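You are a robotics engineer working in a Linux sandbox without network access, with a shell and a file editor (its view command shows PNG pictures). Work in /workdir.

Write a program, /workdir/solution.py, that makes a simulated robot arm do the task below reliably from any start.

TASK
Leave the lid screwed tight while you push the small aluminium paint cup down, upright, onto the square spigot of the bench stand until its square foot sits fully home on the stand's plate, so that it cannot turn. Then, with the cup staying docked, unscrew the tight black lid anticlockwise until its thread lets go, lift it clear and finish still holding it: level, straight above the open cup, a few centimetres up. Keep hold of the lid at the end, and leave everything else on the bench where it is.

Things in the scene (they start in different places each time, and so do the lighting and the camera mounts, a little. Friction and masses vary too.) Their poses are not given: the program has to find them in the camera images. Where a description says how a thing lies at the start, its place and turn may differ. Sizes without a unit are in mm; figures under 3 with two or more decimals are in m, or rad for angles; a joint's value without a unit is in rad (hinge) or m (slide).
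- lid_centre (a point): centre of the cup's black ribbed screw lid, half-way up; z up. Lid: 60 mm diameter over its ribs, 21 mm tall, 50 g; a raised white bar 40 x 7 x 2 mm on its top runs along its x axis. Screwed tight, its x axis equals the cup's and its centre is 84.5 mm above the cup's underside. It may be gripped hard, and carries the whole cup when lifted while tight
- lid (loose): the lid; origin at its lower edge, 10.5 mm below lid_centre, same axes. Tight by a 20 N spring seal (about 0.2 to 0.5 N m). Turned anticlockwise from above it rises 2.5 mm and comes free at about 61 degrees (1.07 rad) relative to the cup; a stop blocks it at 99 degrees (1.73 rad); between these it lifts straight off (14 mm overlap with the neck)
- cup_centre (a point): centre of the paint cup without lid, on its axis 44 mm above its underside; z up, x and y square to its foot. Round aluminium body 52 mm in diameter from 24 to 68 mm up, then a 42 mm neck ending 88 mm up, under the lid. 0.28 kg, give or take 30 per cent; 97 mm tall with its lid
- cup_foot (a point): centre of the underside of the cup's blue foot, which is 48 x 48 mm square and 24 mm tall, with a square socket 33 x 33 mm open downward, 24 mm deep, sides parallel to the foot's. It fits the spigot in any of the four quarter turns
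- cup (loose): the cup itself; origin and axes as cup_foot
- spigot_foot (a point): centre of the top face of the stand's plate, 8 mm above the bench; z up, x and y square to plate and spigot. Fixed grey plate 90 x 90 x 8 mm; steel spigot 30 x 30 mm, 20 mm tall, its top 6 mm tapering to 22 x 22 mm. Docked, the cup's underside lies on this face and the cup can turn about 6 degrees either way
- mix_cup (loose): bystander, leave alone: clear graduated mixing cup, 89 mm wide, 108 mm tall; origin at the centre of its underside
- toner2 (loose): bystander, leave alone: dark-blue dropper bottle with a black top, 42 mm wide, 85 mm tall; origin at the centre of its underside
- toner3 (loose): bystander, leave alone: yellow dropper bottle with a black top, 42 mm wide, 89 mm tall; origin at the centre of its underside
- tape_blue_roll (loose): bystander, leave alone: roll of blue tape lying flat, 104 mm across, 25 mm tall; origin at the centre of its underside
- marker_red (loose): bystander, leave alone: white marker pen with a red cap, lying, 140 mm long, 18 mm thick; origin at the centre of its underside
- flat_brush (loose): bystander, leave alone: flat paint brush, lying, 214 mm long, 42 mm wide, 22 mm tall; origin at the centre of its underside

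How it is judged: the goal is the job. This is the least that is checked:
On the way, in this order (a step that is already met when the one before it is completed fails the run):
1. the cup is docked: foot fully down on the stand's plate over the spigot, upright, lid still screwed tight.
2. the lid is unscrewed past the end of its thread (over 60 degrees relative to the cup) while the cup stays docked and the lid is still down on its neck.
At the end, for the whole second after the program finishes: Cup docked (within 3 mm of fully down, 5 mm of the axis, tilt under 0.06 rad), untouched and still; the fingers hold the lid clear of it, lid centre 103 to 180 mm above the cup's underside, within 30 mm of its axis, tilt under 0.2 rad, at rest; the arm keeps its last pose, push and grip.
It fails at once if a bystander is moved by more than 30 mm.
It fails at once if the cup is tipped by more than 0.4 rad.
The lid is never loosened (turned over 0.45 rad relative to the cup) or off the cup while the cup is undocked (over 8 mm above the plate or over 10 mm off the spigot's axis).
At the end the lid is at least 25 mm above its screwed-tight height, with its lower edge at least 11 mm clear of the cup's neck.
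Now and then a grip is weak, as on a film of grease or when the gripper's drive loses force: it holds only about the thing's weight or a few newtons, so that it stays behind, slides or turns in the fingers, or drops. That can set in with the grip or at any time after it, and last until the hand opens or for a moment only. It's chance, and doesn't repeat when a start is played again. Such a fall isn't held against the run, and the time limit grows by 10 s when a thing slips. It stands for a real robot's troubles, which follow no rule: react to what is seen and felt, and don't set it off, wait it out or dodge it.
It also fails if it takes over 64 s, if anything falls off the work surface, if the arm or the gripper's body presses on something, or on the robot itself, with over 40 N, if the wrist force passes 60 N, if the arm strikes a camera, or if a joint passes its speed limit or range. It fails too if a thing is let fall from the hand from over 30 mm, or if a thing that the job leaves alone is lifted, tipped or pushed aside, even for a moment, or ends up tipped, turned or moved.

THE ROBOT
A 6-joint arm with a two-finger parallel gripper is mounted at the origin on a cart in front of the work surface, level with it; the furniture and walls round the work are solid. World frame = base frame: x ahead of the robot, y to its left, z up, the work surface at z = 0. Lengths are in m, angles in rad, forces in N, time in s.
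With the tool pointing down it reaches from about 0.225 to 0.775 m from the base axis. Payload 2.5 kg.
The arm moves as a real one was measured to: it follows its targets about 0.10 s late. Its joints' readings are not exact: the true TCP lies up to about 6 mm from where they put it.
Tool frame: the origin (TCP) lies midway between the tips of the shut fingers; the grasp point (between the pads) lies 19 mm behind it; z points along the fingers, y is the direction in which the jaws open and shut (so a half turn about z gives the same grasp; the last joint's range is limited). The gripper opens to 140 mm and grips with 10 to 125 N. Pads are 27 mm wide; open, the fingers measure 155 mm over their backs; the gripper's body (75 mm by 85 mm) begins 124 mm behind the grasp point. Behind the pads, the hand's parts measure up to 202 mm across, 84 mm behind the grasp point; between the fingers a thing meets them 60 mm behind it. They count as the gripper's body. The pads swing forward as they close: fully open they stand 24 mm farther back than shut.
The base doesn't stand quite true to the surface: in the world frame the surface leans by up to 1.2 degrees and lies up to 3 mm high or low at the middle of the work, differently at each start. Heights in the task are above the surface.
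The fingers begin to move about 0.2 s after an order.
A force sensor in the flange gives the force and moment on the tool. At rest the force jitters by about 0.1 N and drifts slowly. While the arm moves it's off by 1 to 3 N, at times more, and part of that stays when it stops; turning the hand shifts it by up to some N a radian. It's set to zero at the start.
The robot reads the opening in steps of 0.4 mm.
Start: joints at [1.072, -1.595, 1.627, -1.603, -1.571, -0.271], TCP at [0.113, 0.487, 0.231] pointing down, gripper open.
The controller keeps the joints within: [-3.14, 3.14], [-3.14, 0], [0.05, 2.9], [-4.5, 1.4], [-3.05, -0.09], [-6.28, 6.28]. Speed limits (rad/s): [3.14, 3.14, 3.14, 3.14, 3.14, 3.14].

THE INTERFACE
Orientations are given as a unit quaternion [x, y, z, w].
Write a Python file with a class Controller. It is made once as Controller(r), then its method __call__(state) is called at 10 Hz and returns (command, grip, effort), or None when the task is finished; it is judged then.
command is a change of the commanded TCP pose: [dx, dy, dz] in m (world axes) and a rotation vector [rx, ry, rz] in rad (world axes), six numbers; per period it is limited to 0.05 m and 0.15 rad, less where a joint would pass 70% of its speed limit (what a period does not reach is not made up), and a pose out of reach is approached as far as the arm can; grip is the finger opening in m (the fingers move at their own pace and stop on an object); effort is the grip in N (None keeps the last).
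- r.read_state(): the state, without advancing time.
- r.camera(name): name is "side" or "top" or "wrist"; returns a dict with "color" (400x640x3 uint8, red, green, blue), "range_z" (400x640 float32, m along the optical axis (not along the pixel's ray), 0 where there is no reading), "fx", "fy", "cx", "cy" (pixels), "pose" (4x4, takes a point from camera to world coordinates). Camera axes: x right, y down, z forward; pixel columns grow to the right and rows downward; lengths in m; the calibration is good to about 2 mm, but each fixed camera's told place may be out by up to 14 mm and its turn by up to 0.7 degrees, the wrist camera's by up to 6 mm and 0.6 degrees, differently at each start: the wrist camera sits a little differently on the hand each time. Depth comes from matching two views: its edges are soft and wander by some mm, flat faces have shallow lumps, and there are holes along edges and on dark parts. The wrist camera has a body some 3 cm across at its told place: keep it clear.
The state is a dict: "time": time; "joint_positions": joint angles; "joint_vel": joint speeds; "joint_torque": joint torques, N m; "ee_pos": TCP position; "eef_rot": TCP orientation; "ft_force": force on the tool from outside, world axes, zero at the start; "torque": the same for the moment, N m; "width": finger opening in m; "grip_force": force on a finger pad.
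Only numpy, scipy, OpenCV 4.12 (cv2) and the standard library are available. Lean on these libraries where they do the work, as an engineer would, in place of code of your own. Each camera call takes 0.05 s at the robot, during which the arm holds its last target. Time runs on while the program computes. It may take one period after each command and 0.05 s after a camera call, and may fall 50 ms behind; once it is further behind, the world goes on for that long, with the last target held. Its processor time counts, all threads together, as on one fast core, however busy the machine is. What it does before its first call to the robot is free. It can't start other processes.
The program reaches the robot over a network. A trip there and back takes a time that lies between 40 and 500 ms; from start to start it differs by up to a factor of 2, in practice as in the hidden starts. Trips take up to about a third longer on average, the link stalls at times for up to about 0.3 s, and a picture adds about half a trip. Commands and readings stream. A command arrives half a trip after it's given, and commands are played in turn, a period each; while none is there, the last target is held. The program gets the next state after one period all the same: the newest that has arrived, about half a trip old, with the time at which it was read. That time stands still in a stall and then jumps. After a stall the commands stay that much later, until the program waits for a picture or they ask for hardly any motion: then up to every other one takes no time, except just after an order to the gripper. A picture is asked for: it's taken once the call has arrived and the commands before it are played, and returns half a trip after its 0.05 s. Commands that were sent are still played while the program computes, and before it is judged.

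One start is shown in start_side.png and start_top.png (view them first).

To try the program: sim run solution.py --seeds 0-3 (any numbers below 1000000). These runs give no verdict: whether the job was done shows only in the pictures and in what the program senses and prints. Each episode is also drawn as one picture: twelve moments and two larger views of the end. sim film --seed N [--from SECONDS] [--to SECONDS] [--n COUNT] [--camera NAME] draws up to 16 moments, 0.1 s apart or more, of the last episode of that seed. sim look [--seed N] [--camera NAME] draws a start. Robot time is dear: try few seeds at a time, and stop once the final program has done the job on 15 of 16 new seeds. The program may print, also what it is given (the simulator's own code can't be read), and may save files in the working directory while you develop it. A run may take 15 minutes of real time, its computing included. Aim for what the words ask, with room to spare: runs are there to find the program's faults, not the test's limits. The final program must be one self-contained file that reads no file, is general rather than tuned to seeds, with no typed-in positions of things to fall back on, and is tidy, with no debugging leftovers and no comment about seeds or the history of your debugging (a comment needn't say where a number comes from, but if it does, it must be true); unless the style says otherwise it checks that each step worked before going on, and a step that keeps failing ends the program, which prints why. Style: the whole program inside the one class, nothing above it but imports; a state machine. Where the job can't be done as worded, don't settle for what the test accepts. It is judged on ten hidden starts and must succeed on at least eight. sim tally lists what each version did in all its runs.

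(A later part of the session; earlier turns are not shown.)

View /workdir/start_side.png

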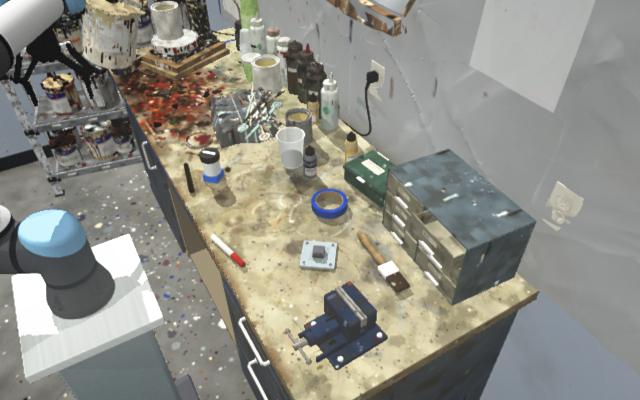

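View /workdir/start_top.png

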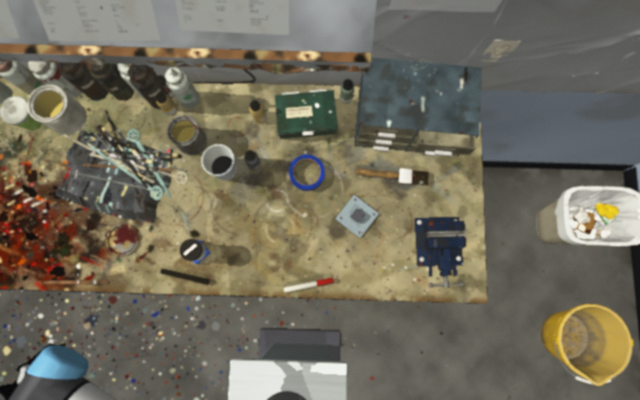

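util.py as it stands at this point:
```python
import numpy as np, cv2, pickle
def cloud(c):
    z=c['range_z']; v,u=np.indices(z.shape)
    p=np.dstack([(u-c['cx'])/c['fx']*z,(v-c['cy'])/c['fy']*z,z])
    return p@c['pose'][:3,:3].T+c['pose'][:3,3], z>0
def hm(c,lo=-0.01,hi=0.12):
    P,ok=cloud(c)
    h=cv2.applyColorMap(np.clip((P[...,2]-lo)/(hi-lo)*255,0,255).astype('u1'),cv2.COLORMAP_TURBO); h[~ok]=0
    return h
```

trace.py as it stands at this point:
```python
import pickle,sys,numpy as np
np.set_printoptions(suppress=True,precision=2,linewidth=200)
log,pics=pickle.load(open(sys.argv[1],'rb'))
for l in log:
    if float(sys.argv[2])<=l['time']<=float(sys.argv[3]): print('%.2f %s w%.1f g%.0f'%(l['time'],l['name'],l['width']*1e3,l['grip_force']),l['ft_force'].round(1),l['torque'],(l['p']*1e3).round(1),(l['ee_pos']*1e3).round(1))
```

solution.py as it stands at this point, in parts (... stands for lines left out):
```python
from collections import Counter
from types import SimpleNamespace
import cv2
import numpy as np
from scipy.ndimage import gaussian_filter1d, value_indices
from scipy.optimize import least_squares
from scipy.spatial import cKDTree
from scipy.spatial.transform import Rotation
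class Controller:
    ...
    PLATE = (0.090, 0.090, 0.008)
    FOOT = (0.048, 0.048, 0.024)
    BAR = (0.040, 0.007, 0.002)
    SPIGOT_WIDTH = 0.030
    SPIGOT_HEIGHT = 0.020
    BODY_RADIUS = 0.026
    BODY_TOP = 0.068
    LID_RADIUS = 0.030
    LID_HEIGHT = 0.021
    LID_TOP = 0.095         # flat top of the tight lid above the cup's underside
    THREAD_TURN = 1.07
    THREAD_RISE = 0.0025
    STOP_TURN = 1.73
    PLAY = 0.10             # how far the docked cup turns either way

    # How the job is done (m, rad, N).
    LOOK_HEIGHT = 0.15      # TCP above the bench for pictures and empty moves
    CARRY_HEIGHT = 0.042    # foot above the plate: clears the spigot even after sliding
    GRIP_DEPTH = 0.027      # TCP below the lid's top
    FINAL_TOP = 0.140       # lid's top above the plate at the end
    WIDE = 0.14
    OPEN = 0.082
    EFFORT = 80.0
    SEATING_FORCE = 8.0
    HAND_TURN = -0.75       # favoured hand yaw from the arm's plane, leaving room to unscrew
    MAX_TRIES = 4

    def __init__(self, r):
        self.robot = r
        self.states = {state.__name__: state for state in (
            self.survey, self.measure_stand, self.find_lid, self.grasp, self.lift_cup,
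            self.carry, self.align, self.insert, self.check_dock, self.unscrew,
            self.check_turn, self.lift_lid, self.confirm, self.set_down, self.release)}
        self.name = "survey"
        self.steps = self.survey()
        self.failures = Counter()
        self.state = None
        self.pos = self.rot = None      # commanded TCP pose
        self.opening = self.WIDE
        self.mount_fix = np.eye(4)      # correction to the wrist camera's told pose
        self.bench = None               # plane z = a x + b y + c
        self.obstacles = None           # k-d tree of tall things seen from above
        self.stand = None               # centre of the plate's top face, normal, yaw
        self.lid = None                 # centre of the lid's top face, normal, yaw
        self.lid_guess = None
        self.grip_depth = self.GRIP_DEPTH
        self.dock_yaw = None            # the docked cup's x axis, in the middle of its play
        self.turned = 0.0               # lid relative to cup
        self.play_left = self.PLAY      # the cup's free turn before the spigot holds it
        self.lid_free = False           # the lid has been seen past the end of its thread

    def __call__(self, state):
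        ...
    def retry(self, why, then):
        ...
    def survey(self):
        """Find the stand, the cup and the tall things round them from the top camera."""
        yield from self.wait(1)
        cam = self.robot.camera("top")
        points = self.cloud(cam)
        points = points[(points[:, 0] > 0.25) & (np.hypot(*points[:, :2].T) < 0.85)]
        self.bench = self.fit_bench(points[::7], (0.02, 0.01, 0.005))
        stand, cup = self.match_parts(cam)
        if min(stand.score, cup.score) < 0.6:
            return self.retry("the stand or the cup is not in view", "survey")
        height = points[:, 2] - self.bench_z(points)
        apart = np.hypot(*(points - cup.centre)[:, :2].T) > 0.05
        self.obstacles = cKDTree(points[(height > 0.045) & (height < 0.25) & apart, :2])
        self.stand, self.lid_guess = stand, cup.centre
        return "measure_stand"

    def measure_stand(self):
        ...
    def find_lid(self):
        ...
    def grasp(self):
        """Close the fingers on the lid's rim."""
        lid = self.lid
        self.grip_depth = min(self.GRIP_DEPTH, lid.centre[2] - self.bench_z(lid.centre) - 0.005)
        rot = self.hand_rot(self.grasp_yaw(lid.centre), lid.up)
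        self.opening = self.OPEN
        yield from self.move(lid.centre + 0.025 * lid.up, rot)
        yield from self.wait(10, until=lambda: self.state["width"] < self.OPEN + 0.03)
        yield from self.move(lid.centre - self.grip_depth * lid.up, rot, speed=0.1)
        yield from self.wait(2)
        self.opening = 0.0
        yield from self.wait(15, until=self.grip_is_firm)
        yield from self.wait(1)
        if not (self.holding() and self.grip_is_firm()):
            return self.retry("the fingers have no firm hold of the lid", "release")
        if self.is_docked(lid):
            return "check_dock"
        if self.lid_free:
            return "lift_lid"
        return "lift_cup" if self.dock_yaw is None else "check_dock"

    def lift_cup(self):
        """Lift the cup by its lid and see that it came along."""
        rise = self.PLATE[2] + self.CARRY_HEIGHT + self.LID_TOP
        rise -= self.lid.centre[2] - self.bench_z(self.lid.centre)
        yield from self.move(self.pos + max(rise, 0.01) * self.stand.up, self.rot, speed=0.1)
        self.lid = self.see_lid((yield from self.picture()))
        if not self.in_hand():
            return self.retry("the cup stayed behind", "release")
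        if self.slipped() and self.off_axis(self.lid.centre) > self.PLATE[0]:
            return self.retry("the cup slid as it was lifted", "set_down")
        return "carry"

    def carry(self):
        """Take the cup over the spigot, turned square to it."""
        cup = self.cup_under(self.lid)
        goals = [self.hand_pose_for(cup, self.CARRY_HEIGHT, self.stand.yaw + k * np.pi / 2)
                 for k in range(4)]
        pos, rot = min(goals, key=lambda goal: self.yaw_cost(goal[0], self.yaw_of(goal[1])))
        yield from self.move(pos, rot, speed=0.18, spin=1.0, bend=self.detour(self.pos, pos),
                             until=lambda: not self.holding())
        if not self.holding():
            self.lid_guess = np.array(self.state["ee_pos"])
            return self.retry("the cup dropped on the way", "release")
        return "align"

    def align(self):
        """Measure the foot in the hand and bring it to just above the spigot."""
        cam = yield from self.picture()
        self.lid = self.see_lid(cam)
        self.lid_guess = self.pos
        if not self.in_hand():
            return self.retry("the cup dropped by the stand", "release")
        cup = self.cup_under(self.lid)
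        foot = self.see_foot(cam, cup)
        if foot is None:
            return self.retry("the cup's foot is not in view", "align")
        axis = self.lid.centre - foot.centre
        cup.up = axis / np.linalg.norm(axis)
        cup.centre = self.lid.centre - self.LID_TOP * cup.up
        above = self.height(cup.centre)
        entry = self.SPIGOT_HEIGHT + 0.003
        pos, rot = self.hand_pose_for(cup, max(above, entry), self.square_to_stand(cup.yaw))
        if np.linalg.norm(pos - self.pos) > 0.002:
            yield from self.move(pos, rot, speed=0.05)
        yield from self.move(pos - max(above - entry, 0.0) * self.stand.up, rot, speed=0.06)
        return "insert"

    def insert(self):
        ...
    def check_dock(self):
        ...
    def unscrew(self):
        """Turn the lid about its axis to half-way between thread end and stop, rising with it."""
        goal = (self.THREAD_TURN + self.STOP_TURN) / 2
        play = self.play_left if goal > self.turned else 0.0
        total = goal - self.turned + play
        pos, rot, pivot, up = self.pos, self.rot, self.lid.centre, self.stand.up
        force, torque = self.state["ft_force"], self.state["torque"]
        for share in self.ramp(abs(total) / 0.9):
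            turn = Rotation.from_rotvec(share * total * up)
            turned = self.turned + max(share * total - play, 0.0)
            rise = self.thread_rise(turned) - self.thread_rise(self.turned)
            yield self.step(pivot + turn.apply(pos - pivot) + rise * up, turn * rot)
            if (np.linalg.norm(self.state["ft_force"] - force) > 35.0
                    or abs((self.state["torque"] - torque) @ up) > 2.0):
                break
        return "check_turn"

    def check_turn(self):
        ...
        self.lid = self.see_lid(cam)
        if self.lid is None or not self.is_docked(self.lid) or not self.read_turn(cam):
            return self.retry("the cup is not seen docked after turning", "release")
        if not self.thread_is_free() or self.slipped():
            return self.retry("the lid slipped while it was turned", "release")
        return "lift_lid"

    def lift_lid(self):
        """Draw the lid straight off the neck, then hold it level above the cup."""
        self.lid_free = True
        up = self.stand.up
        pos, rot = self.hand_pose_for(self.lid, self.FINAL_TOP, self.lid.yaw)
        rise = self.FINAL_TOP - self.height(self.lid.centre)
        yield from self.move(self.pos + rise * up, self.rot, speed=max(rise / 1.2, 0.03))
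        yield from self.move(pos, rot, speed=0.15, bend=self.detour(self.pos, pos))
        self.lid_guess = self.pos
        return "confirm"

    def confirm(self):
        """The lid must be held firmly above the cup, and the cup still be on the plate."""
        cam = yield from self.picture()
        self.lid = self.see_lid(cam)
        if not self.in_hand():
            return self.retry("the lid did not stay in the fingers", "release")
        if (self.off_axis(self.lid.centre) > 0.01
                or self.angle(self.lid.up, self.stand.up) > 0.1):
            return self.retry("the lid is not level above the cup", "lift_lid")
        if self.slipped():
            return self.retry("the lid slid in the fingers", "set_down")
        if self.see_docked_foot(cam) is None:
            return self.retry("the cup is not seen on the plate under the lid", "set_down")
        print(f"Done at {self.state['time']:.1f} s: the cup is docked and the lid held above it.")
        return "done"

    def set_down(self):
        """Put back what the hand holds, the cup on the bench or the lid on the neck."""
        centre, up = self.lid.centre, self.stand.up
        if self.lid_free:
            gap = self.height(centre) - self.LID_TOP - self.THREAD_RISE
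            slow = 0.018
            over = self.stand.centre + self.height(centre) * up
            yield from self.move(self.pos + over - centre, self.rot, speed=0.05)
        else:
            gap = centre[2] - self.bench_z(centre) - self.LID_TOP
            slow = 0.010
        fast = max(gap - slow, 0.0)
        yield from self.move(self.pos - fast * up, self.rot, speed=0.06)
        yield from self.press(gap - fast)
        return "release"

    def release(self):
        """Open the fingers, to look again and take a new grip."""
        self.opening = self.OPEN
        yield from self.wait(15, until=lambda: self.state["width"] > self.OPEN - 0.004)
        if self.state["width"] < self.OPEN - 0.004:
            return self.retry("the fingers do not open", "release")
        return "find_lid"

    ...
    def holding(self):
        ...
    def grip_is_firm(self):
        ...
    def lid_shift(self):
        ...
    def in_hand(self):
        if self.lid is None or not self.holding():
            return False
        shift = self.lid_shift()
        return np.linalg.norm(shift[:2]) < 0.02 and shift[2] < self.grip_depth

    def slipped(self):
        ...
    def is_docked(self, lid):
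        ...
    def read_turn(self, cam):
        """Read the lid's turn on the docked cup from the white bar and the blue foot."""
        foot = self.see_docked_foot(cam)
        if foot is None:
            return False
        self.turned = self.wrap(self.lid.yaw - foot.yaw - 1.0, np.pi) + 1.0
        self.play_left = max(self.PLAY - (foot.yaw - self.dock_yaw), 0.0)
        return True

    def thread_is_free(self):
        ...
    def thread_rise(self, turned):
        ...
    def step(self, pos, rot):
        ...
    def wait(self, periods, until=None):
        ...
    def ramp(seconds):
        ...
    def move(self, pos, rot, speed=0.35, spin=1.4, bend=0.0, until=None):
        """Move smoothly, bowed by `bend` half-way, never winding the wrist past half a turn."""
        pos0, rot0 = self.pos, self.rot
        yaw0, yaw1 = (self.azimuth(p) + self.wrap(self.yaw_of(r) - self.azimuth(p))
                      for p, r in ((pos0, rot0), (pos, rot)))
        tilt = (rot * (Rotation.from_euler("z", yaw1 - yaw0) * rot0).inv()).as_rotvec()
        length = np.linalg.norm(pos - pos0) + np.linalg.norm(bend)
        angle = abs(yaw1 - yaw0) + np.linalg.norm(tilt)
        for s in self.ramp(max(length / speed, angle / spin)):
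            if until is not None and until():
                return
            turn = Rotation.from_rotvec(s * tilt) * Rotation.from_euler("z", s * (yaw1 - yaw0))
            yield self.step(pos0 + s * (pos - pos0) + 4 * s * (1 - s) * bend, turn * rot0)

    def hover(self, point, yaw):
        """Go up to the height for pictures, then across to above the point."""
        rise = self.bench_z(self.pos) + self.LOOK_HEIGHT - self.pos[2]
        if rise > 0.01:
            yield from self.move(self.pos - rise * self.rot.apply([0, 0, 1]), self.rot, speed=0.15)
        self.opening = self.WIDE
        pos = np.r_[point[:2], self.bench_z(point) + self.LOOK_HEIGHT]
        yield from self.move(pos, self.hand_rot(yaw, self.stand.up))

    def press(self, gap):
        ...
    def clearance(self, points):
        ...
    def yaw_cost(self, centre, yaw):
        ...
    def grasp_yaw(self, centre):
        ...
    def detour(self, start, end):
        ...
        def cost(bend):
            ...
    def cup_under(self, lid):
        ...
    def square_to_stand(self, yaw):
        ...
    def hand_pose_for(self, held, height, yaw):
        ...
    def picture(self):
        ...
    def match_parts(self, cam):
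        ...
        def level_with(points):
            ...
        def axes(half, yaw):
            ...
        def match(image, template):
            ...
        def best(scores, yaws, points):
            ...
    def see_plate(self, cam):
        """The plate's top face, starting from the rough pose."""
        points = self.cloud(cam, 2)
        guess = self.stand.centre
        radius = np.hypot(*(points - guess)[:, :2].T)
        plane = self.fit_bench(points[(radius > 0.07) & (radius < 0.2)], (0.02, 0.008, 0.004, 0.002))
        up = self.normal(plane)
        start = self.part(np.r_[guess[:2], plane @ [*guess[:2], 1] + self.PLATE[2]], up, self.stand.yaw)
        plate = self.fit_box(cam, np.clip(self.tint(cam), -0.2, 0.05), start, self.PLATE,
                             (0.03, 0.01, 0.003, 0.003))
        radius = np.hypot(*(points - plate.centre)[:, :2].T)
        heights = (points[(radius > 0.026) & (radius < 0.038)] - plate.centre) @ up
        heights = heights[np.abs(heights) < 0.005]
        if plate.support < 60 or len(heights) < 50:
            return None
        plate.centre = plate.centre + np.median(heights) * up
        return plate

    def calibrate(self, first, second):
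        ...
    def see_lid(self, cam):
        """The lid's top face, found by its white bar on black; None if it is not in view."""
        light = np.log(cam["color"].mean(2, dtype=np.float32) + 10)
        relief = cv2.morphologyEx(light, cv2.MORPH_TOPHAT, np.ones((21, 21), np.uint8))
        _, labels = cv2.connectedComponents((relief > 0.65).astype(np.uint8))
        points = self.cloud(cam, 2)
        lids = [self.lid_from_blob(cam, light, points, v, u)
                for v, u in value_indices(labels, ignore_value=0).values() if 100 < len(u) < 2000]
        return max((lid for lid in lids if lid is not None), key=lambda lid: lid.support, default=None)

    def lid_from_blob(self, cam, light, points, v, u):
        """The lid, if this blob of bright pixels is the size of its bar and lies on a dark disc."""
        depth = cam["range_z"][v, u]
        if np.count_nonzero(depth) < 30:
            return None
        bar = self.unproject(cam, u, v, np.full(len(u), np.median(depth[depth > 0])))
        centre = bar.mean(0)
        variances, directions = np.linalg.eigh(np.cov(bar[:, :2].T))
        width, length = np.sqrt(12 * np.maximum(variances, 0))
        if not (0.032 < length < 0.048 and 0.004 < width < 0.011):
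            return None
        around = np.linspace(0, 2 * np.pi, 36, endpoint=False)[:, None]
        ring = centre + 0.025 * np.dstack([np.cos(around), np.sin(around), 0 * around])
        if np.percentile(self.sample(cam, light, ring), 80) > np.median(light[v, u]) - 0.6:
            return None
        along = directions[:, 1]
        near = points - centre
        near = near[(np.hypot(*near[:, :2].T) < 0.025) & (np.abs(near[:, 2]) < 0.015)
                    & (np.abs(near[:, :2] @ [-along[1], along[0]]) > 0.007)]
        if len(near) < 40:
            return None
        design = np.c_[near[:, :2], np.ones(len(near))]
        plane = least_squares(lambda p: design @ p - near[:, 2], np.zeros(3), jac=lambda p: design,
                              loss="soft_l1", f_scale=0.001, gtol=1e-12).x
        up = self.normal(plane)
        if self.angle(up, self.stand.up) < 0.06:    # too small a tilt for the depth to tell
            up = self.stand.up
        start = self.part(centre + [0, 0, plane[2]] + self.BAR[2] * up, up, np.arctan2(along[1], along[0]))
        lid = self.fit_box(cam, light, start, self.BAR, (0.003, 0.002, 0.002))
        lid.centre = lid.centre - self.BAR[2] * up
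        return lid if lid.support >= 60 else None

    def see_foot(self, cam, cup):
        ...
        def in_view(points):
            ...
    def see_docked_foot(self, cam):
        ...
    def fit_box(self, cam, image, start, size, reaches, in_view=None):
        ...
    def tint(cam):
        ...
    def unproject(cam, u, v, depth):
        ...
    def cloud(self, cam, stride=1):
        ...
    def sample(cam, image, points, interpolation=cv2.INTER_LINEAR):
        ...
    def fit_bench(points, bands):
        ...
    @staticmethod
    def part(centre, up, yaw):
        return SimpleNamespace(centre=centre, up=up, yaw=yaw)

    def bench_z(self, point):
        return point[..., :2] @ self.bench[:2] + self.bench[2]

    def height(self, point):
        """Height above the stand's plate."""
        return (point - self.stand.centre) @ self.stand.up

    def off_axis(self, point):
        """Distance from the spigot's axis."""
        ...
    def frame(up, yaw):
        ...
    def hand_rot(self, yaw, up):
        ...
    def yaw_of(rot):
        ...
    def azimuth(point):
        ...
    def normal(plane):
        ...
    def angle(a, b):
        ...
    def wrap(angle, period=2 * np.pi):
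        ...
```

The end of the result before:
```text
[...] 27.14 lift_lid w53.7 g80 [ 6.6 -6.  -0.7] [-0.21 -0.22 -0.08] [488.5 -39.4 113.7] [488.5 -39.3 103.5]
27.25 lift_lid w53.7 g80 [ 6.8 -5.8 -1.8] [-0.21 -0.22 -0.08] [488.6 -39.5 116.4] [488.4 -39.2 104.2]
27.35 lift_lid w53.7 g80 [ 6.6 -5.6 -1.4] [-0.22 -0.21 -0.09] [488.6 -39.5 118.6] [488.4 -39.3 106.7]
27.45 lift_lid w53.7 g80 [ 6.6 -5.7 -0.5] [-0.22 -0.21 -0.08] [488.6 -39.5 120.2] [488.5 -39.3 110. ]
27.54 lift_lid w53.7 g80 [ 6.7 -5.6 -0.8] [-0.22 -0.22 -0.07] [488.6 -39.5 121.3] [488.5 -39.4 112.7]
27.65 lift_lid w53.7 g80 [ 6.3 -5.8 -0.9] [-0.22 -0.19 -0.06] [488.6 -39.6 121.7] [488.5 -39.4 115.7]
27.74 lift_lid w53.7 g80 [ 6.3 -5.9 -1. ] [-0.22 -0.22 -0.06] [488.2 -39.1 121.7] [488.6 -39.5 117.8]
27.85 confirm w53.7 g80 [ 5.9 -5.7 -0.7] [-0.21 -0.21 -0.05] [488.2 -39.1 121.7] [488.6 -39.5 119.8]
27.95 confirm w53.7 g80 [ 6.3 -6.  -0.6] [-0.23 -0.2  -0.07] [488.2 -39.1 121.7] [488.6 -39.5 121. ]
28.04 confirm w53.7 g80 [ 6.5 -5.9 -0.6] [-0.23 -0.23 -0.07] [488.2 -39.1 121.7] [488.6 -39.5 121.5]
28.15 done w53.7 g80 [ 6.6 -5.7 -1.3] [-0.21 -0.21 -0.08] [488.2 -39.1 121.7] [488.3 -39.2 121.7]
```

```bash
cd /workdir; python3 - <<'E'
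s=open('solution.py').read()
def between(a,b,new):
    global s
    i=s.index(a); j=s.index(b); s=s[:i]+new+s[j:]
def rep(a,b):
    global s
    assert s.count(a)==1,a
    s=s.replace(a,b)
between("    def lift_cup(self):","    def align(self):",'''    def lift_cup(self):
        """Lift the cup by its lid and see that it came along."""
        self.rest_top = self.lid.centre[2]
        rise = self.PLATE[2] + self.CARRY_HEIGHT + self.LID_TOP - self.above_bench(self.lid.centre)
        lifted = yield from self.move(self.pos + rise * self.stand.up, self.rot, speed=0.1,
                                      until=lambda: not self.grip_is_firm())
        self.lid = self.see_lid((yield from self.picture()))
        if not self.in_hand():
            return self.retry("the cup stayed behind", "release")
        if not lifted or self.slipped():
            return self.retry("the grip gave as the cup was lifted", "set_down")
        return "carry"

    def carry(self):
        """Take the cup over the spigot, turned square to it."""
        def grip_gives():
            over_bench = self.off_axis(self.pos) > self.STAND_RADIUS
            return not self.holding() or (over_bench and not self.grip_is_firm())

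        cup = self.cup_under(self.lid)
        goals = [self.hand_pose_for(cup, self.CARRY_HEIGHT, self.stand.yaw + k * np.pi / 2)
                 for k in range(4)]
        pos, rot = min(goals, key=lambda goal: self.yaw_cost(goal[0], self.yaw_of(goal[1])))
        if (yield from self.move(pos, rot, speed=0.18, spin=1.0, bend=self.detour(self.pos, pos),
                                 until=grip_gives)):
            return "align"
        self.lid_guess = np.array(self.state["ee_pos"])
        self.lid = self.see_lid((yield from self.picture()))
        if self.lid is not None:
            self.lid_guess = self.lid.centre
        if not self.in_hand():
            return self.retry("the cup dropped on the way", "release")
        self.rest_top = self.bench_z(self.lid.centre) + self.LID_TOP
        return self.retry("the grip gave on the way", "set_down")

''')
between("    def lift_lid(self):","    def release(self):",'''    def lift_lid(self):
        """Draw the lid straight off the neck, then hold it level above the cup."""
        self.lid_free = True
        on_neck = self.is_docked(self.lid)
        pos, rot = self.hand_pose_for(self.lid, self.FINAL_TOP, self.lid.yaw)
        rise = self.FINAL_TOP - self.height(self.lid.centre)
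        if (yield from self.move(self.pos + rise * self.stand.up, self.rot, speed=max(rise, 0.03),
                                 until=lambda: on_neck and not self.grip_is_firm())):
            yield from self.move(pos, rot, speed=0.15, bend=self.detour(self.pos, pos))
        return "confirm"

    def confirm(self):
        """The lid must be held firmly above the cup, and the cup still be on the plate."""
        cam = yield from self.picture()
        self.lid = self.see_lid(cam)
        self.lid_guess = self.pos if self.lid is None else self.lid.centre
        self.rest_top = self.stand.centre[2] + self.LID_TOP + self.THREAD_RISE
        if not self.in_hand():
            return self.retry("the lid did not stay in the fingers", "release")
        if self.off_axis(self.lid.centre) > 0.004 or self.angle(self.lid.up, self.stand.up) > 0.1:
            return self.retry("the lid is not level above the cup", "lift_lid")
        if self.slipped():
            return self.retry("the grip on the lid gave", "set_down")
        if abs(self.height(self.lid.centre) - self.FINAL_TOP) > 0.005:
            return self.retry("the lid is not yet clear of the cup", "lift_lid")
        if self.see_docked_foot(cam) is None:
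            return self.retry("the cup is not seen on the plate under the lid", "set_down")
        print(f"Done at {self.state['time']:.1f} s: the cup is docked and the lid held above it.")
        return "done"

    def set_down(self):
        """Put down what the hand holds, feeling for the last part of the way."""
        gap = self.lid.centre[2] - self.rest_top
        fast = max(gap - 0.018, 0.0)
        yield from self.move(self.pos - fast * self.stand.up, self.rot, speed=0.06)
        yield from self.press(gap - fast)
        return "release"

''')
rep('''            if (np.linalg.norm(self.state["ft_force"] - force) > 35.0
''','''            if (not self.grip_is_firm() or np.linalg.norm(self.state["ft_force"] - force) > 35.0
''')
rep('''        """Move smoothly, bowed by `bend` half-way, never winding the wrist past half a turn."""
''','''        """Move smoothly, bowed by `bend` half-way, never winding the wrist past half a turn.

        Returns whether the move was completed rather than stopped by `until`.
        """
''')
rep('''                return
            turn = Rot''','''                return False
            turn = Rot''')
rep('''bend, turn * rot0)
''','''bend, turn * rot0)
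        return True
''')
rep("lid.centre[2] - self.bench_z(lid.centre) - 0.005","self.above_bench(lid.centre) - 0.005")
rep("self.bench_z(self.pos) + self.LOOK_HEIGHT - self.pos[2]","self.LOOK_HEIGHT - self.above_bench(self.pos)")
rep("points[:, 2] - self.bench_z(points)","self.above_bench(points)")
rep('''    def height(self, point):''','''    def above_bench(self, point):
        return point[..., 2] - self.bench_z(point)

    def height(self, point):''')
rep('''        self.lid_guess = None
''','''        self.lid_guess = None           # where to look for the lid next
        self.rest_top = None            # z of the lid's top if the held thing were put down
''')
rep('''    WIDE = 0.14
''','''    STAND_RADIUS = 0.10     # nearer the spigot than this, the foot may overlap the plate
    WIDE = 0.14
''')
rep('''        self.lid_guess = self.pos
        if not self.in_hand():
            return self.retry("the cup dropped by''','''        self.lid_guess = self.pos if self.lid is None else self.lid.centre
        if not self.in_hand():
            return self.retry("the cup dropped by''')
open('solution.py','w').write(s)
E
cat solution.py devtail.py > dev.py; sim run dev.py --seeds 2-7
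```

```text
seed 2: ran (26.6 s, 0.17 s of it while the program computed)
  peaks (forces smoothed over 0.04 s; joint_speed as a share of its limit): {'wrist_N': 15.62, 'joint_speed': 0.42}
  printed:
        8.6 find_lid: h 85.2 off 314.4 tilt 0.00 yaw 2.64 sup 96 shift [ 1.79  5.68 83.77] w 139.9 gf 0 [-3.39 -1.24 -0.16]
        12.2 lift_cup: h 136.2 off 314.4 tilt 0.00 yaw 2.64 sup 96 shift [ 0.23 -0.06  0.49] w 54.4 gf 80 [-3.15 -0.58 -3.97]
        15.4 align: h 137.1 off 0.1 tilt 0.00 yaw 2.53 sup 96 shift [ 0.2  -0.07  0.43] w 54.4 gf 80 [-3.74  0.25 -3.59]
           foot (array([-0.75, -0.08, -0.  ]), 0.004, 33)
        20.0 check_dock: h 95.6 off 0.5 tilt 0.00 yaw 2.54 sup 96 shift [ 0.22 -0.08  0.44] w 54.4 gf 81 [-3.72  0.63  5.84]
           foot (array([0.13, 0.01, 0.  ]), -0.003, 32)
           turned 0.004
        23.0 check_turn: h 98.0 off 0.7 tilt 0.00 yaw 0.90 sup 96 shift [ 0.23 -0.12  0.44] w 54.4 gf 81 [-1.69  0.1   4.71]
           foot (array([-0.35, -0.15, -0.  ]), 0.116, 35)
           turned 1.387
        25.2 confirm: h 139.7 off 0.1 tilt 0.00 yaw 0.90 sup 96 shift [ 0.21 -0.08  0.44] w 54.4 gf 80 [-0.79 -1.39 -0.85]
           foot (array([-0.2 ,  0.02,  0.  ]), 0.108, 36)
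    Done at 25.2 s: the cup is docked and the lid held above it.
    data/r_444_-227.pkl
seed 3: ran (38.68 s, 0.18 s of it while the program computed)
  peaks (forces smoothed over 0.04 s; joint_speed as a share of its limit): {'wrist_N': 12.28, 'joint_speed': 0.42}
  printed:
        7.5 find_lid: h 88.3 off 197.9 tilt 0.00 yaw 1.78 sup 96 shift [ 1.65 -0.71 80.63] w 139.9 gf 0 [-1.15 -2.59 -0.61]
        10.2 lift_cup: h 88.7 off 198.0 tilt 0.00 yaw 1.74 sup 96 shift [ 0.21 -0.16  1.76] w 57.8 gf 2 [-1.09 -2.99 -0.36]
    10.2 s, lift_cup: the grip gave as the cup was lifted; going to set_down.
        13.7 find_lid: h 88.3 off 197.7 tilt 0.00 yaw 1.74 sup 96 shift [ 0.26  0.44 80.67] w 139.9 gf 0 [-1.34 -3.05 -1.09]
        17.1 lift_cup: h 130.4 off 197.6 tilt 0.00 yaw 1.74 sup 96 shift [ 0.16 -0.14  6.27] w 52.9 gf 83 [-1.33 -3.18 -4.64]
    17.1 s, lift_cup: the grip gave as the cup was lifted; going to set_down.
        22.4 find_lid: h 88.4 off 197.5 tilt 0.00 yaw 1.75 sup 96 shift [ 0.19  0.6  80.61] w 139.9 gf 0 [-1.36 -3.12 -0.71]
        25.9 lift_cup: h 136.2 off 197.5 tilt 0.00 yaw 1.75 sup 96 shift [ 0.22 -0.14  0.39] w 53.7 gf 80 [-1.16 -3.11 -4.63]
        28.1 align: h 137.0 off 0.1 tilt 0.00 yaw 2.68 sup 96 shift [ 0.2  -0.14  0.44] w 53.7 gf 80 [ 0.11 -3.06 -4.22]
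           foot (array([-0.91,  0.01, -0.01]), 0.027, 31)
        32.2 check_dock: h 95.6 off 0.5 tilt 0.00 yaw 2.69 sup 96 shift [ 0.22 -0.17  0.36] w 53.7 gf 81 [-0.13 -1.34  4.74]
           foot (array([ 0.01, -0.04, -0.  ]), 0.026, 31)
           turned -0.025
        35.2 check_turn: h 98.0 off 0.8 tilt 0.00 yaw 1.04 sup 96 shift [ 0.19 -0.17  0.39] w 53.7 gf 81 [-0.99 -0.46  3.86]
           foot (array([-0.12, -0.46, -0.01]), 0.11, 32)
           turned 1.388
        37.3 confirm: h 139.6 off 0.2 tilt 0.00 yaw 1.04 sup 96 shift [ 0.2  -0.15  0.43] w 53.7 gf 80 [ 0.18 -0.17 -1.02]
           foot (array([ 0.04, -0.25, -0.  ]), 0.109, 32)
    Done at 37.3 s: the cup is docked and the lid held above it.
    data/r_554_10.pkl
seed 4: ran (23.45 s, 0.14 s of it while the program computed)
  peaks (forces smoothed over 0.04 s; joint_speed as a share of its limit): {'wrist_N': 13.16, 'joint_speed': 0.42}
  printed:
        7.3 find_lid: h 86.7 off 197.5 tilt 0.00 yaw -2.68 sup 96 shift [-0.99  0.41 82.3 ] w 139.9 gf 0 [2.55 6.02 0.26]
        10.7 lift_cup: h 136.1 off 197.5 tilt 0.00 yaw -2.69 sup 96 shift [ 0.22 -0.08  0.53] w 54.4 gf 80 [ 2.27  6.33 -3.94]
        12.9 align: h 135.3 off 0.1 tilt 0.00 yaw 2.66 sup 96 shift [ 0.11 -0.06  2.25] w 54.1 gf 82 [ 6.14  6.38 -3.41]
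           foot (array([-0.31,  0.65,  0.01]), -0.004, 26)
        17.0 check_dock: h 95.4 off 0.6 tilt 0.00 yaw 2.71 sup 96 shift [ 0.12 -0.09  2.23] w 54.1 gf 83 [5.55 5.92 5.83]
           foot (array([ 0.08,  0.12, -0.  ]), 0.0, 29)
           turned 0.002
        20.0 check_turn: h 97.8 off 0.7 tilt 0.00 yaw 1.07 sup 96 shift [ 0.07 -0.09  2.21] w 54.1 gf 83 [-1.16  6.42  4.81]
           foot (array([-0.71, -0.39,  0.01]), 0.117, 33)
           turned 1.383
        22.1 confirm: h 139.7 off 0.1 tilt 0.00 yaw 1.07 sup 96 shift [ 0.07 -0.09  2.19] w 54.1 gf 82 [ 0.47  5.05 -0.57]
           foot (array([-0.57, -0.05,  0.01]), 0.111, 29)
    Done at 22.1 s: the cup is docked and the lid held above it.
    data/r_445_-66.pkl
seed 5: ran (31.24 s, 0.21 s of it while the program computed)
  peaks (forces smoothed over 0.04 s; joint_speed as a share of its limit): {'wrist_N': 10.83, 'joint_speed': 0.42}
  printed:
        7.8 find_lid: h 87.8 off 426.3 tilt 0.00 yaw 1.46 sup 96 shift [ 5.19 -4.42 81.21] w 139.9 gf 0 [ 3.92 -5.12 -0.29]
        11.2 lift_cup: h 136.6 off 426.4 tilt 0.00 yaw 1.46 sup 96 shift [0.16 0.11 0.1 ] w 54.4 gf 80 [ 3.98 -5.65 -3.66]
        15.4 align: h 136.9 off 0.0 tilt 0.00 yaw 2.52 sup 96 shift [0.15 0.1  0.16] w 54.4 gf 80 [ 4.09 -2.7  -2.93]
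           foot (array([-0.58,  0.67,  0.02]), -0.001, 28)
        check_dock no lid 0.054432 80.79079980220658
    19.5 s, check_dock: the cup is not seen docked; going to release.
        22.0 find_lid: h 95.7 off 0.6 tilt 0.00 yaw 2.51 sup 96 shift [ 0.49 -0.43 73.22] w 139.9 gf 0 [ 4.42 -3.9  -0.4 ]
        24.6 check_dock: h 96.0 off 1.0 tilt 0.00 yaw 2.51 sup 96 shift [0.2  0.05 0.23] w 54.8 gf 79 [ 3.44 -4.75  6.25]
           foot (array([ 0.65,  0.16, -0.  ]), -0.012, 31)
           turned 0.004
        27.7 check_turn: h 98.3 off 1.0 tilt 0.00 yaw 0.88 sup 96 shift [0.13 0.02 0.22] w 54.8 gf 79 [-0.32  0.62  5.08]
           foot (array([-0.21, -0.29, -0.  ]), 0.112, 34)
           turned 1.387
        29.8 confirm: h 139.6 off 0.2 tilt 0.00 yaw 0.88 sup 96 shift [0.14 0.05 0.24] w 54.8 gf 80 [ 2.19 -0.45 -0.65]
           foot (array([-0.16, -0.01,  0.  ]), 0.106, 33)
    Done at 29.8 s: the cup is docked and the lid held above it.
    data/r_530_186.pkl
seed 6: ran (25.13 s)
  peaks (forces smoothed over 0.04 s; joint_speed as a share of its limit): {'wrist_N': 15.7, 'joint_speed': 0.42}
  printed:
        7.9 find_lid: h 86.1 off 309.8 tilt 0.00 yaw -2.80 sup 96 shift [ 4.43  0.52 82.84] w 139.9 gf 0 [ 2.09 -7.55  0.14]
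        11.3 lift_cup: h 136.2 off 309.8 tilt 0.00 yaw -2.80 sup 96 shift [ 0.23 -0.03  0.48] w 54.1 gf 80 [ 2.14 -7.3  -3.64]
        14.4 align: h 137.2 off 0.0 tilt 0.00 yaw 2.92 sup 96 shift [ 0.22 -0.03  0.41] w 54.1 gf 80 [-0.02 -8.43 -2.98]
           foot (array([-0.63,  0.05,  0.01]), -0.003, 31)
        18.7 check_dock: h 96.0 off 0.5 tilt 0.00 yaw 2.93 sup 96 shift [ 0.24 -0.04  0.37] w 54.1 gf 81 [ 0.11 -8.34  5.73]
           foot (array([ 0.12,  0.09, -0.  ]), -0.002, 33)
           turned 0.005
        21.7 check_turn: h 98.4 off 0.7 tilt 0.00 yaw 1.28 sup 96 shift [ 0.21 -0.08  0.38] w 54.1 gf 81 [ 1.74 -2.26  4.64]
           foot (array([-0.24, -0.34,  0.  ]), 0.114, 29)
           turned 1.385
        23.8 confirm: h 139.6 off 0.2 tilt 0.00 yaw 1.28 sup 96 shift [ 0.2  -0.06  0.43] w 54.1 gf 80 [ 2.57 -3.05 -0.71]
           foot (array([-0.23, -0.33,  0.  ]), 0.108, 30)
    Done at 23.8 s: the cup is docked and the lid held above it.
    data/r_483_-78.pkl
seed 7: ran (24.7 s, 0.05 s of it while the program computed)
  peaks (forces smoothed over 0.04 s; joint_speed as a share of its limit): {'wrist_N': 13.62, 'joint_speed': 0.42}
  printed:
        7.2 find_lid: h 87.7 off 254.1 tilt 0.00 yaw -2.80 sup 96 shift [ 2.27 -0.01 81.23] w 139.9 gf 0 [-3.2  -4.18  0.13]
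        10.6 lift_cup: h 136.0 off 254.2 tilt 0.00 yaw -2.80 sup 96 shift [0.22 0.   0.8 ] w 54.4 gf 80 [-2.83 -4.   -2.86]
        13.5 align: h 136.9 off 0.1 tilt 0.00 yaw -2.67 sup 96 shift [0.2  0.01 0.85] w 54.4 gf 80 [-2.64 -4.98 -2.6 ]
           foot (array([-0.3 ,  0.51,  0.01]), -0.001, 34)
        18.1 check_dock: h 94.9 off 0.5 tilt 0.00 yaw -2.67 sup 96 shift [0.24 0.03 0.8 ] w 54.4 gf 81 [-3.15 -5.02  5.32]
           foot (array([0.13, 0.06, 0.  ]), -0.002, 35)
           turned 0.003
        21.2 check_turn: h 97.3 off 0.6 tilt 0.00 yaw 1.97 sup 96 shift [ 0.19 -0.01  0.8 ] w 54.4 gf 81 [-0.77 -1.17  4.47]
           foot (array([-0.13, -0.35, -0.01]), 0.118, 32)
           turned 1.381
        23.3 confirm: h 139.6 off 0.3 tilt 0.00 yaw 1.97 sup 96 shift [ 0.18 -0.01  0.82] w 54.4 gf 80 [ 0.44 -1.98 -0.88]
           foot (array([-0.24, -0.03, -0.  ]), 0.11, 32)
    Done at 23.3 s: the cup is docked and the lid held above it.
    data/r_521_198.pkl
seed 2 drawn, picture: /workdir/pics/film_20_2.png
seed 3 drawn, picture: /workdir/pics/film_20_3.png
seed 4 drawn, picture: /workdir/pics/film_20_4.png
seed 5 drawn, picture: /workdir/pics/film_20_5.png
seed 6 drawn, picture: /workdir/pics/film_20_6.png
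seed 7 drawn, picture: /workdir/pics/film_20_7.png
6 run
```

```bash
cd /workdir; cat > dbg.py <<'E'
import pickle,numpy as np,cv2
from util import hm
log,pics=pickle.load(open('data/r_530_186.pkl','rb'))
cam=[p for p in pics if p[0]=='check_dock'][0][1]
light = np.log(cam["color"].mean(2, dtype=np.float32) + 10)
relief = cv2.morphologyEx(light, cv2.MORPH_TOPHAT, np.ones((21, 21), np.uint8))
s=np.s_[170:340,230:410]
cv2.imwrite('m.png',cv2.resize(np.hstack([cam['color'][...,::-1][s],cv2.cvtColor((relief[s]>.65).astype('u1')*255,8),hm(cam)[s]]),None,fx=3,fy=3,interpolation=0))
E
python3 dbg.py
```

View /workdir/m.png

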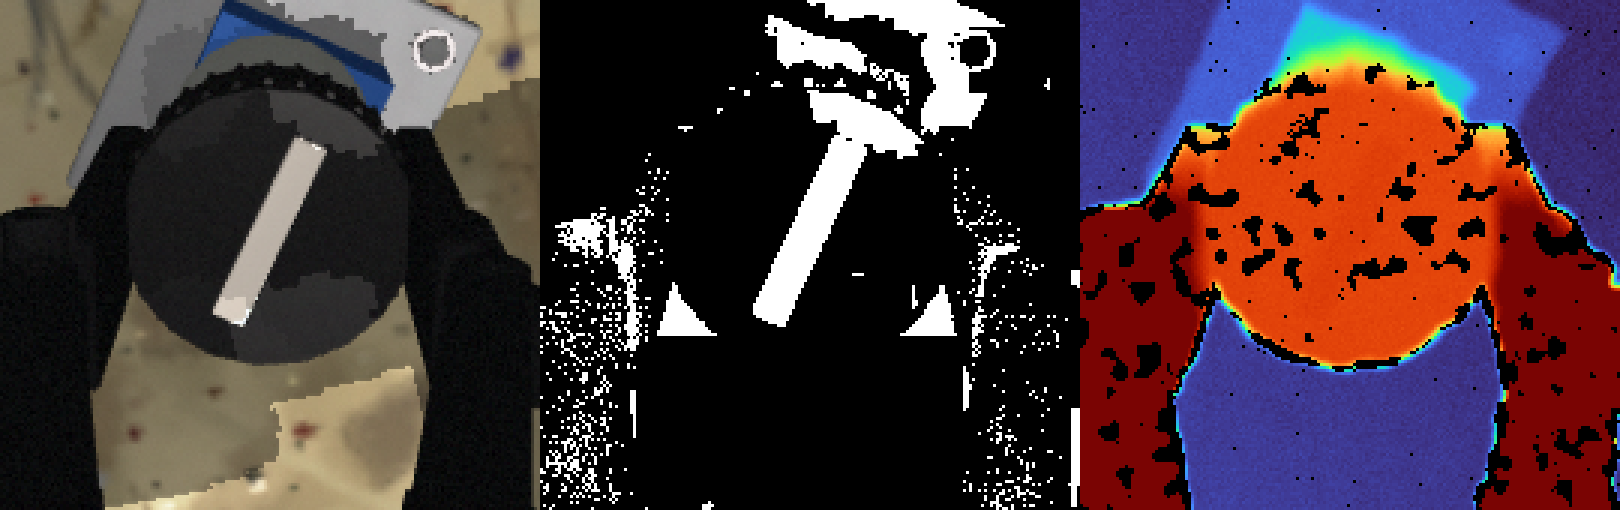

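```bash
cd /workdir; python3 - <<'E'
s=open('solution.py').read()
i=s.index("        _, labels = cv2.conn"); j=s.index("    def lid_from_blob")
s=s[:i]+'''        points = self.cloud(cam, 2)
        for contrast in (1.2, 0.9, 0.6):
            _, labels = cv2.connectedComponents((relief > contrast).astype(np.uint8))
            blobs = value_indices(labels, ignore_value=0).values()
            lids = [self.lid_from_blob(cam, light, points, v, u) for v, u in blobs if 100 < len(u) < 2000]
            if any(lids):
                return max(filter(None, lids), key=lambda lid: lid.support)
        return None

'''+s[j:]
s=s.replace("np.median(light[v, u]) - 0.6","np.median(light[v, u]) - 0.45")
s=s.replace("""        cup.up = axis / np.linalg.norm(axis)
        cup.centre = self.lid.centre - self.LID_TOP * cup.up
""","""        axis /= np.linalg.norm(axis)
        cup = self.part(self.lid.centre - self.LID_TOP * axis, axis, foot.yaw)
""")
open('solution.py','w').write(s)
E
cat > off2.py <<'E'
import glob,pickle,time,numpy as np,cv2
from solution import Controller
np.set_printoptions(suppress=True,precision=2)
for fn in sorted(glob.glob('data/r_*')):
    log,pics=pickle.load(open(fn,'rb')); c=Controller(None); c.stand=c.part(np.zeros(3),np.array([0,0,1.]),0)
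    out=[]
    for t,cam,s in pics[2:]:
        l=c.see_lid(cam)
        if l is None: out.append(t+':None'); continue
        light=np.log(cam["color"].mean(2, dtype=np.float32) + 10)
        a=np.linspace(0,6.28,36)[:,None]
        ring=c.sample(cam,light,l.centre+.025*np.dstack([np.cos(a),np.sin(a),0*a]))
        bar=c.sample(cam,light,l.centre+.002*l.up+np.linspace(-.018,.018,30)[:,None,None]*[np.cos(l.yaw),np.sin(l.yaw),0])
        out.append('%d/%.2f'%(l.support,bar.min()-ring.max()))
    print(fn,*out)
E
python3 off2.py; python3 trace.py data/r_554_10.pkl 9 12.3;python3 trace.py data/r_554_10.pkl 15.4 17
```

```text
data/r_444_-227.pkl 96/1.27 96/0.89 96/0.78 96/0.79 96/1.21 96/1.21
data/r_445_-66.pkl 96/1.03 96/1.11 96/1.17 96/1.20 96/1.10 96/1.11
data/r_483_-78.pkl 96/1.42 96/1.23 96/1.16 96/1.18 96/1.29 96/1.28
data/r_487_-37.pkl 96/0.94 lift_cup:None 96/0.96 96/0.97 96/0.97 96/0.97 96/1.01 96/1.03
data/r_504_207.pkl 96/1.36 96/0.95 96/0.96 96/0.96 96/0.97 96/0.96
data/r_521_198.pkl 96/0.67 96/0.96 96/0.96 96/0.98 96/1.12 96/1.08
data/r_530_186.pkl 96/1.08 96/1.06 96/0.94 96/0.93 96/0.96 96/1.03 96/1.03 96/1.05
data/r_554_10.pkl 96/1.34 96/1.39 96/1.28 96/1.36 96/1.34 96/1.38 96/1.35 96/1.34 96/1.36 96/1.36
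9.07 grasp w82.0 g0 [-1.1 -2.7 -0.1] [-0.03  0.03 -0.02] [ 542.3 -187.6   61.7] [ 542.3 -187.6   61.7]
9.17 grasp w82.0 g0 [-1.2 -2.9  0. ] [-0.02  0.03 -0.03] [ 542.3 -187.6   61.7] [ 542.3 -187.6   61.7]
9.26 grasp w82.0 g0 [-1.3 -2.9  0.1] [-0.04  0.04 -0.01] [ 542.3 -187.6   61.7] [ 542.3 -187.6   61.7]
9.37 grasp w61.6 g0 [-1.4 -2.9 -0.1] [-0.04  0.02 -0.03] [ 542.3 -187.6   61.7] [ 542.3 -187.6   61.7]
9.47 grasp w53.7 g79 [-2.9 -2.8  6.7] [ 0.03  0.56 -0.  ] [ 542.3 -187.6   61.7] [ 542.6 -187.8   62.2]
9.57 lift_cup w53.7 g79 [-2.8 -2.8  6.7] [ 0.03  0.54 -0.01] [ 542.3 -187.6   63.8] [ 542.6 -187.8   62.2]
9.67 lift_cup w55.6 g34 [-0.3 -3.6 -0.5] [-0.14 -0.16 -0.01] [ 542.3 -187.6   63.8] [ 542.5 -187.7   62. ]
9.77 lift_cup w57.8 g2 [-0.8 -2.8 -0.2] [ 0.01 -0.06 -0.  ] [ 542.3 -187.6   63.8] [ 542.3 -187.5   62.1]
9.87 lift_cup w57.8 g2 [-1.5 -2.9 -0.3] [-0.04  0.05 -0.03] [ 542.3 -187.6   63.8] [ 542.3 -187.6   63.5]
9.96 set_down w57.8 g2 [-1.3 -3.1 -0.5] [-0.05  0.   -0.02] [ 542.3 -187.6   63.8] [ 542.4 -187.6   63.8]
10.28 set_down w57.8 g2 [-1.  -3.  -0.5] [-0.04 -0.03 -0.03] [ 542.3 -187.6   63.4] [ 542.3 -187.6   63.8]
10.38 set_down w57.8 g2 [-1.1 -3.2 -0.4] [-0.05 -0.03 -0.  ] [ 542.3 -187.6   63. ] [ 542.3 -187.6   63.8]
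10.47 set_down w57.8 g2 [-1.5 -3.1 -0.3] [-0.03  0.02 -0.03] [ 542.3 -187.6   62.6] [ 542.3 -187.6   63.7]
10.57 set_down w57.8 g2 [-1.3 -2.8 -0.2] [-0.02 -0.01 -0.02] [ 542.3 -187.6   62.2] [ 542.3 -187.6   63.4]
10.68 set_down w57.8 g2 [-1.3 -3.  -0.3] [-0.01  0.   -0.01] [ 542.3 -187.6   61.8] [ 542.3 -187.6   63. ]
10.78 set_down w57.8 g2 [-1.3 -2.9 -0.4] [-0.01  0.   -0.02] [ 542.3 -187.6   61.4] [ 542.3 -187.6   62.6]
10.88 set_down w57.8 g2 [-1.1 -3.1 -0.1] [-0.   -0.01 -0.01] [ 542.3 -187.6   61. ] [ 542.4 -187.6   62.3]
10.97 set_down w57.8 g2 [-1.  -3.  -0.1] [-0.01 -0.01 -0.02] [ 542.3 -187.6   60.6] [ 542.4 -187.6   61.8]
11.07 set_down w57.8 g2 [-1.1 -2.9 -0.2] [-0.   -0.03 -0.02] [ 542.3 -187.6   60.2] [ 542.4 -187.6   61.4]
11.18 set_down w57.8 g2 [-1.1 -2.9 -0.1] [-0.01 -0.01 -0.03] [ 542.4 -187.6   59.8] [ 542.4 -187.6   61.1]
11.28 set_down w57.8 g2 [-1.2 -3.  -0.1] [ 0.   -0.03 -0.02] [ 542.4 -187.6   59.5] [ 542.4 -187.6   60.7]
11.38 set_down w57.8 g2 [-1.2 -2.8 -0. ] [-0.   -0.02 -0.02] [ 542.4 -187.6   59.5] [ 542.4 -187.6   60.4]
11.47 set_down w57.8 g2 [-1.4 -2.8 -0.3] [-0.01 -0.01 -0.02] [ 542.4 -187.6   59.5] [ 542.4 -187.6   60. ]
11.57 set_down w57.8 g2 [-1.5 -2.8 -0.2] [-0.01 -0.01 -0.01] [ 542.4 -187.6   59.2] [ 542.4 -187.6   59.6]
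11.68 release w57.8 g2 [-1.4 -3.  -0.1] [ 0.   -0.02 -0.02] [ 542.4 -187.6   59.2] [ 542.4 -187.6   59.5]
11.77 release w57.8 g2 [-1.4 -3.1 -0.1] [-0.    0.   -0.02] [ 542.4 -187.6   59.2] [ 542.4 -187.6   59.5]
11.88 release w57.8 g2 [-1.3 -2.9 -0.1] [-0.02 -0.01 -0.01] [ 542.4 -187.6   59.2] [ 542.4 -187.6   59.3]
11.97 release w57.8 g2 [-1.2 -2.8 -0.3] [-0.   -0.02 -0.02] [ 542.4 -187.6   59.2] [ 542.4 -187.6   59.2]
12.07 release w65.8 g0 [-1.5 -3.  -0.3] [-0.01  0.05 -0.02] [ 542.4 -187.6   59.2] [ 542.4 -187.6   59.2]
12.18 find_lid w82.0 g0 [-1.2 -2.8 -0.1] [-0.03  0.04 -0.01] [ 542.3 -187.6   62.1] [ 542.4 -187.6   59.2]
12.28 find_lid w82.0 g0 [-1.3 -2.9 -0.4] [-0.04  0.05 -0.02] [ 542.2 -187.7   69.7] [ 542.4 -187.6   59.2]
15.43 grasp w82.0 g0 [-1.2 -2.9  0.2] [-0.04  0.03  0.  ] [ 542.7 -187.4   61.7] [ 542.7 -187.4   61.7]
15.53 grasp w82.0 g0 [-1.2 -3.   0.3] [-0.03  0.04 -0.02] [ 542.7 -187.4   61.7] [ 542.7 -187.4   61.7]
15.62 grasp w61.6 g0 [-1.1 -3.   0.2] [-0.03  0.03 -0.02] [ 542.7 -187.4   61.7] [ 542.7 -187.4   61.7]
15.72 grasp w53.7 g79 [-2.7 -2.9  6.3] [ 0.02  0.56 -0.03] [ 542.7 -187.4   61.7] [ 542.9 -187.7   62.2]
15.82 lift_cup w53.7 g79 [-2.4 -3.   6.4] [ 0.01  0.55 -0.02] [ 542.7 -187.4   63.8] [ 542.9 -187.7   62.2]
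15.93 lift_cup w53.7 g79 [-2.5 -2.8  6.3] [-0.    0.53 -0.02] [ 542.6 -187.5   69.3] [ 543.  -187.7   62.2]
16.02 lift_cup w53.7 g80 [-0.7 -3.9 -2.4] [-0.21 -0.14 -0.02] [ 542.5 -187.6   77.1] [ 542.8 -187.6   62.4]
16.12 lift_cup w53.7 g80 [-1.4 -3.3 -5.2] [-0.02  0.07 -0.03] [ 542.4 -187.7   86. ] [ 542.3 -187.2   64.2]
16.23 lift_cup w53.7 g79 [-0.8 -3.3 -4.5] [-0.03  0.03 -0.01] [ 542.3 -187.8   95. ] [ 542.3 -187.3   69.5]
16.32 lift_cup w52.9 g83 [-1.1 -3.5 -5.2] [-0.06  0.02 -0.02] [ 542.2 -187.9  102.8] [ 542.2 -187.4   77.1]
16.42 lift_cup w52.9 g83 [-2.5 -3.4 -4.1] [-0.02  0.03 -0.01] [ 542.2 -187.9  108.3] [ 542.2 -187.5   85.2]
16.52 lift_cup w52.9 g83 [-1.4 -3.5 -4.8] [-0.05  0.02 -0.01] [ 542.1 -188.   110.4] [ 542.2 -187.7   94.6]
16.62 lift_cup w52.9 g83 [-1.5 -2.9 -3.8] [-0.02  0.02 -0.02] [ 542.1 -188.   110.4] [ 542.1 -187.8  102.2]
16.72 lift_cup w52.9 g83 [-0.9 -3.6 -3.7] [-0.03  0.02 -0.02] [ 542.1 -188.   110.4] [ 542.1 -187.9  107.1]
16.82 lift_cup w52.9 g83 [-1.2 -3.1 -4.7] [-0.02  0.04 -0.01] [ 542.1 -188.   110.4] [ 542.  -187.9  109.7]
16.93 set_down w52.9 g83 [-1.4 -2.7 -4.7] [-0.03  0.03 -0.  ] [ 542.2 -188.   109. ] [ 542.  -187.8  110. ]
```

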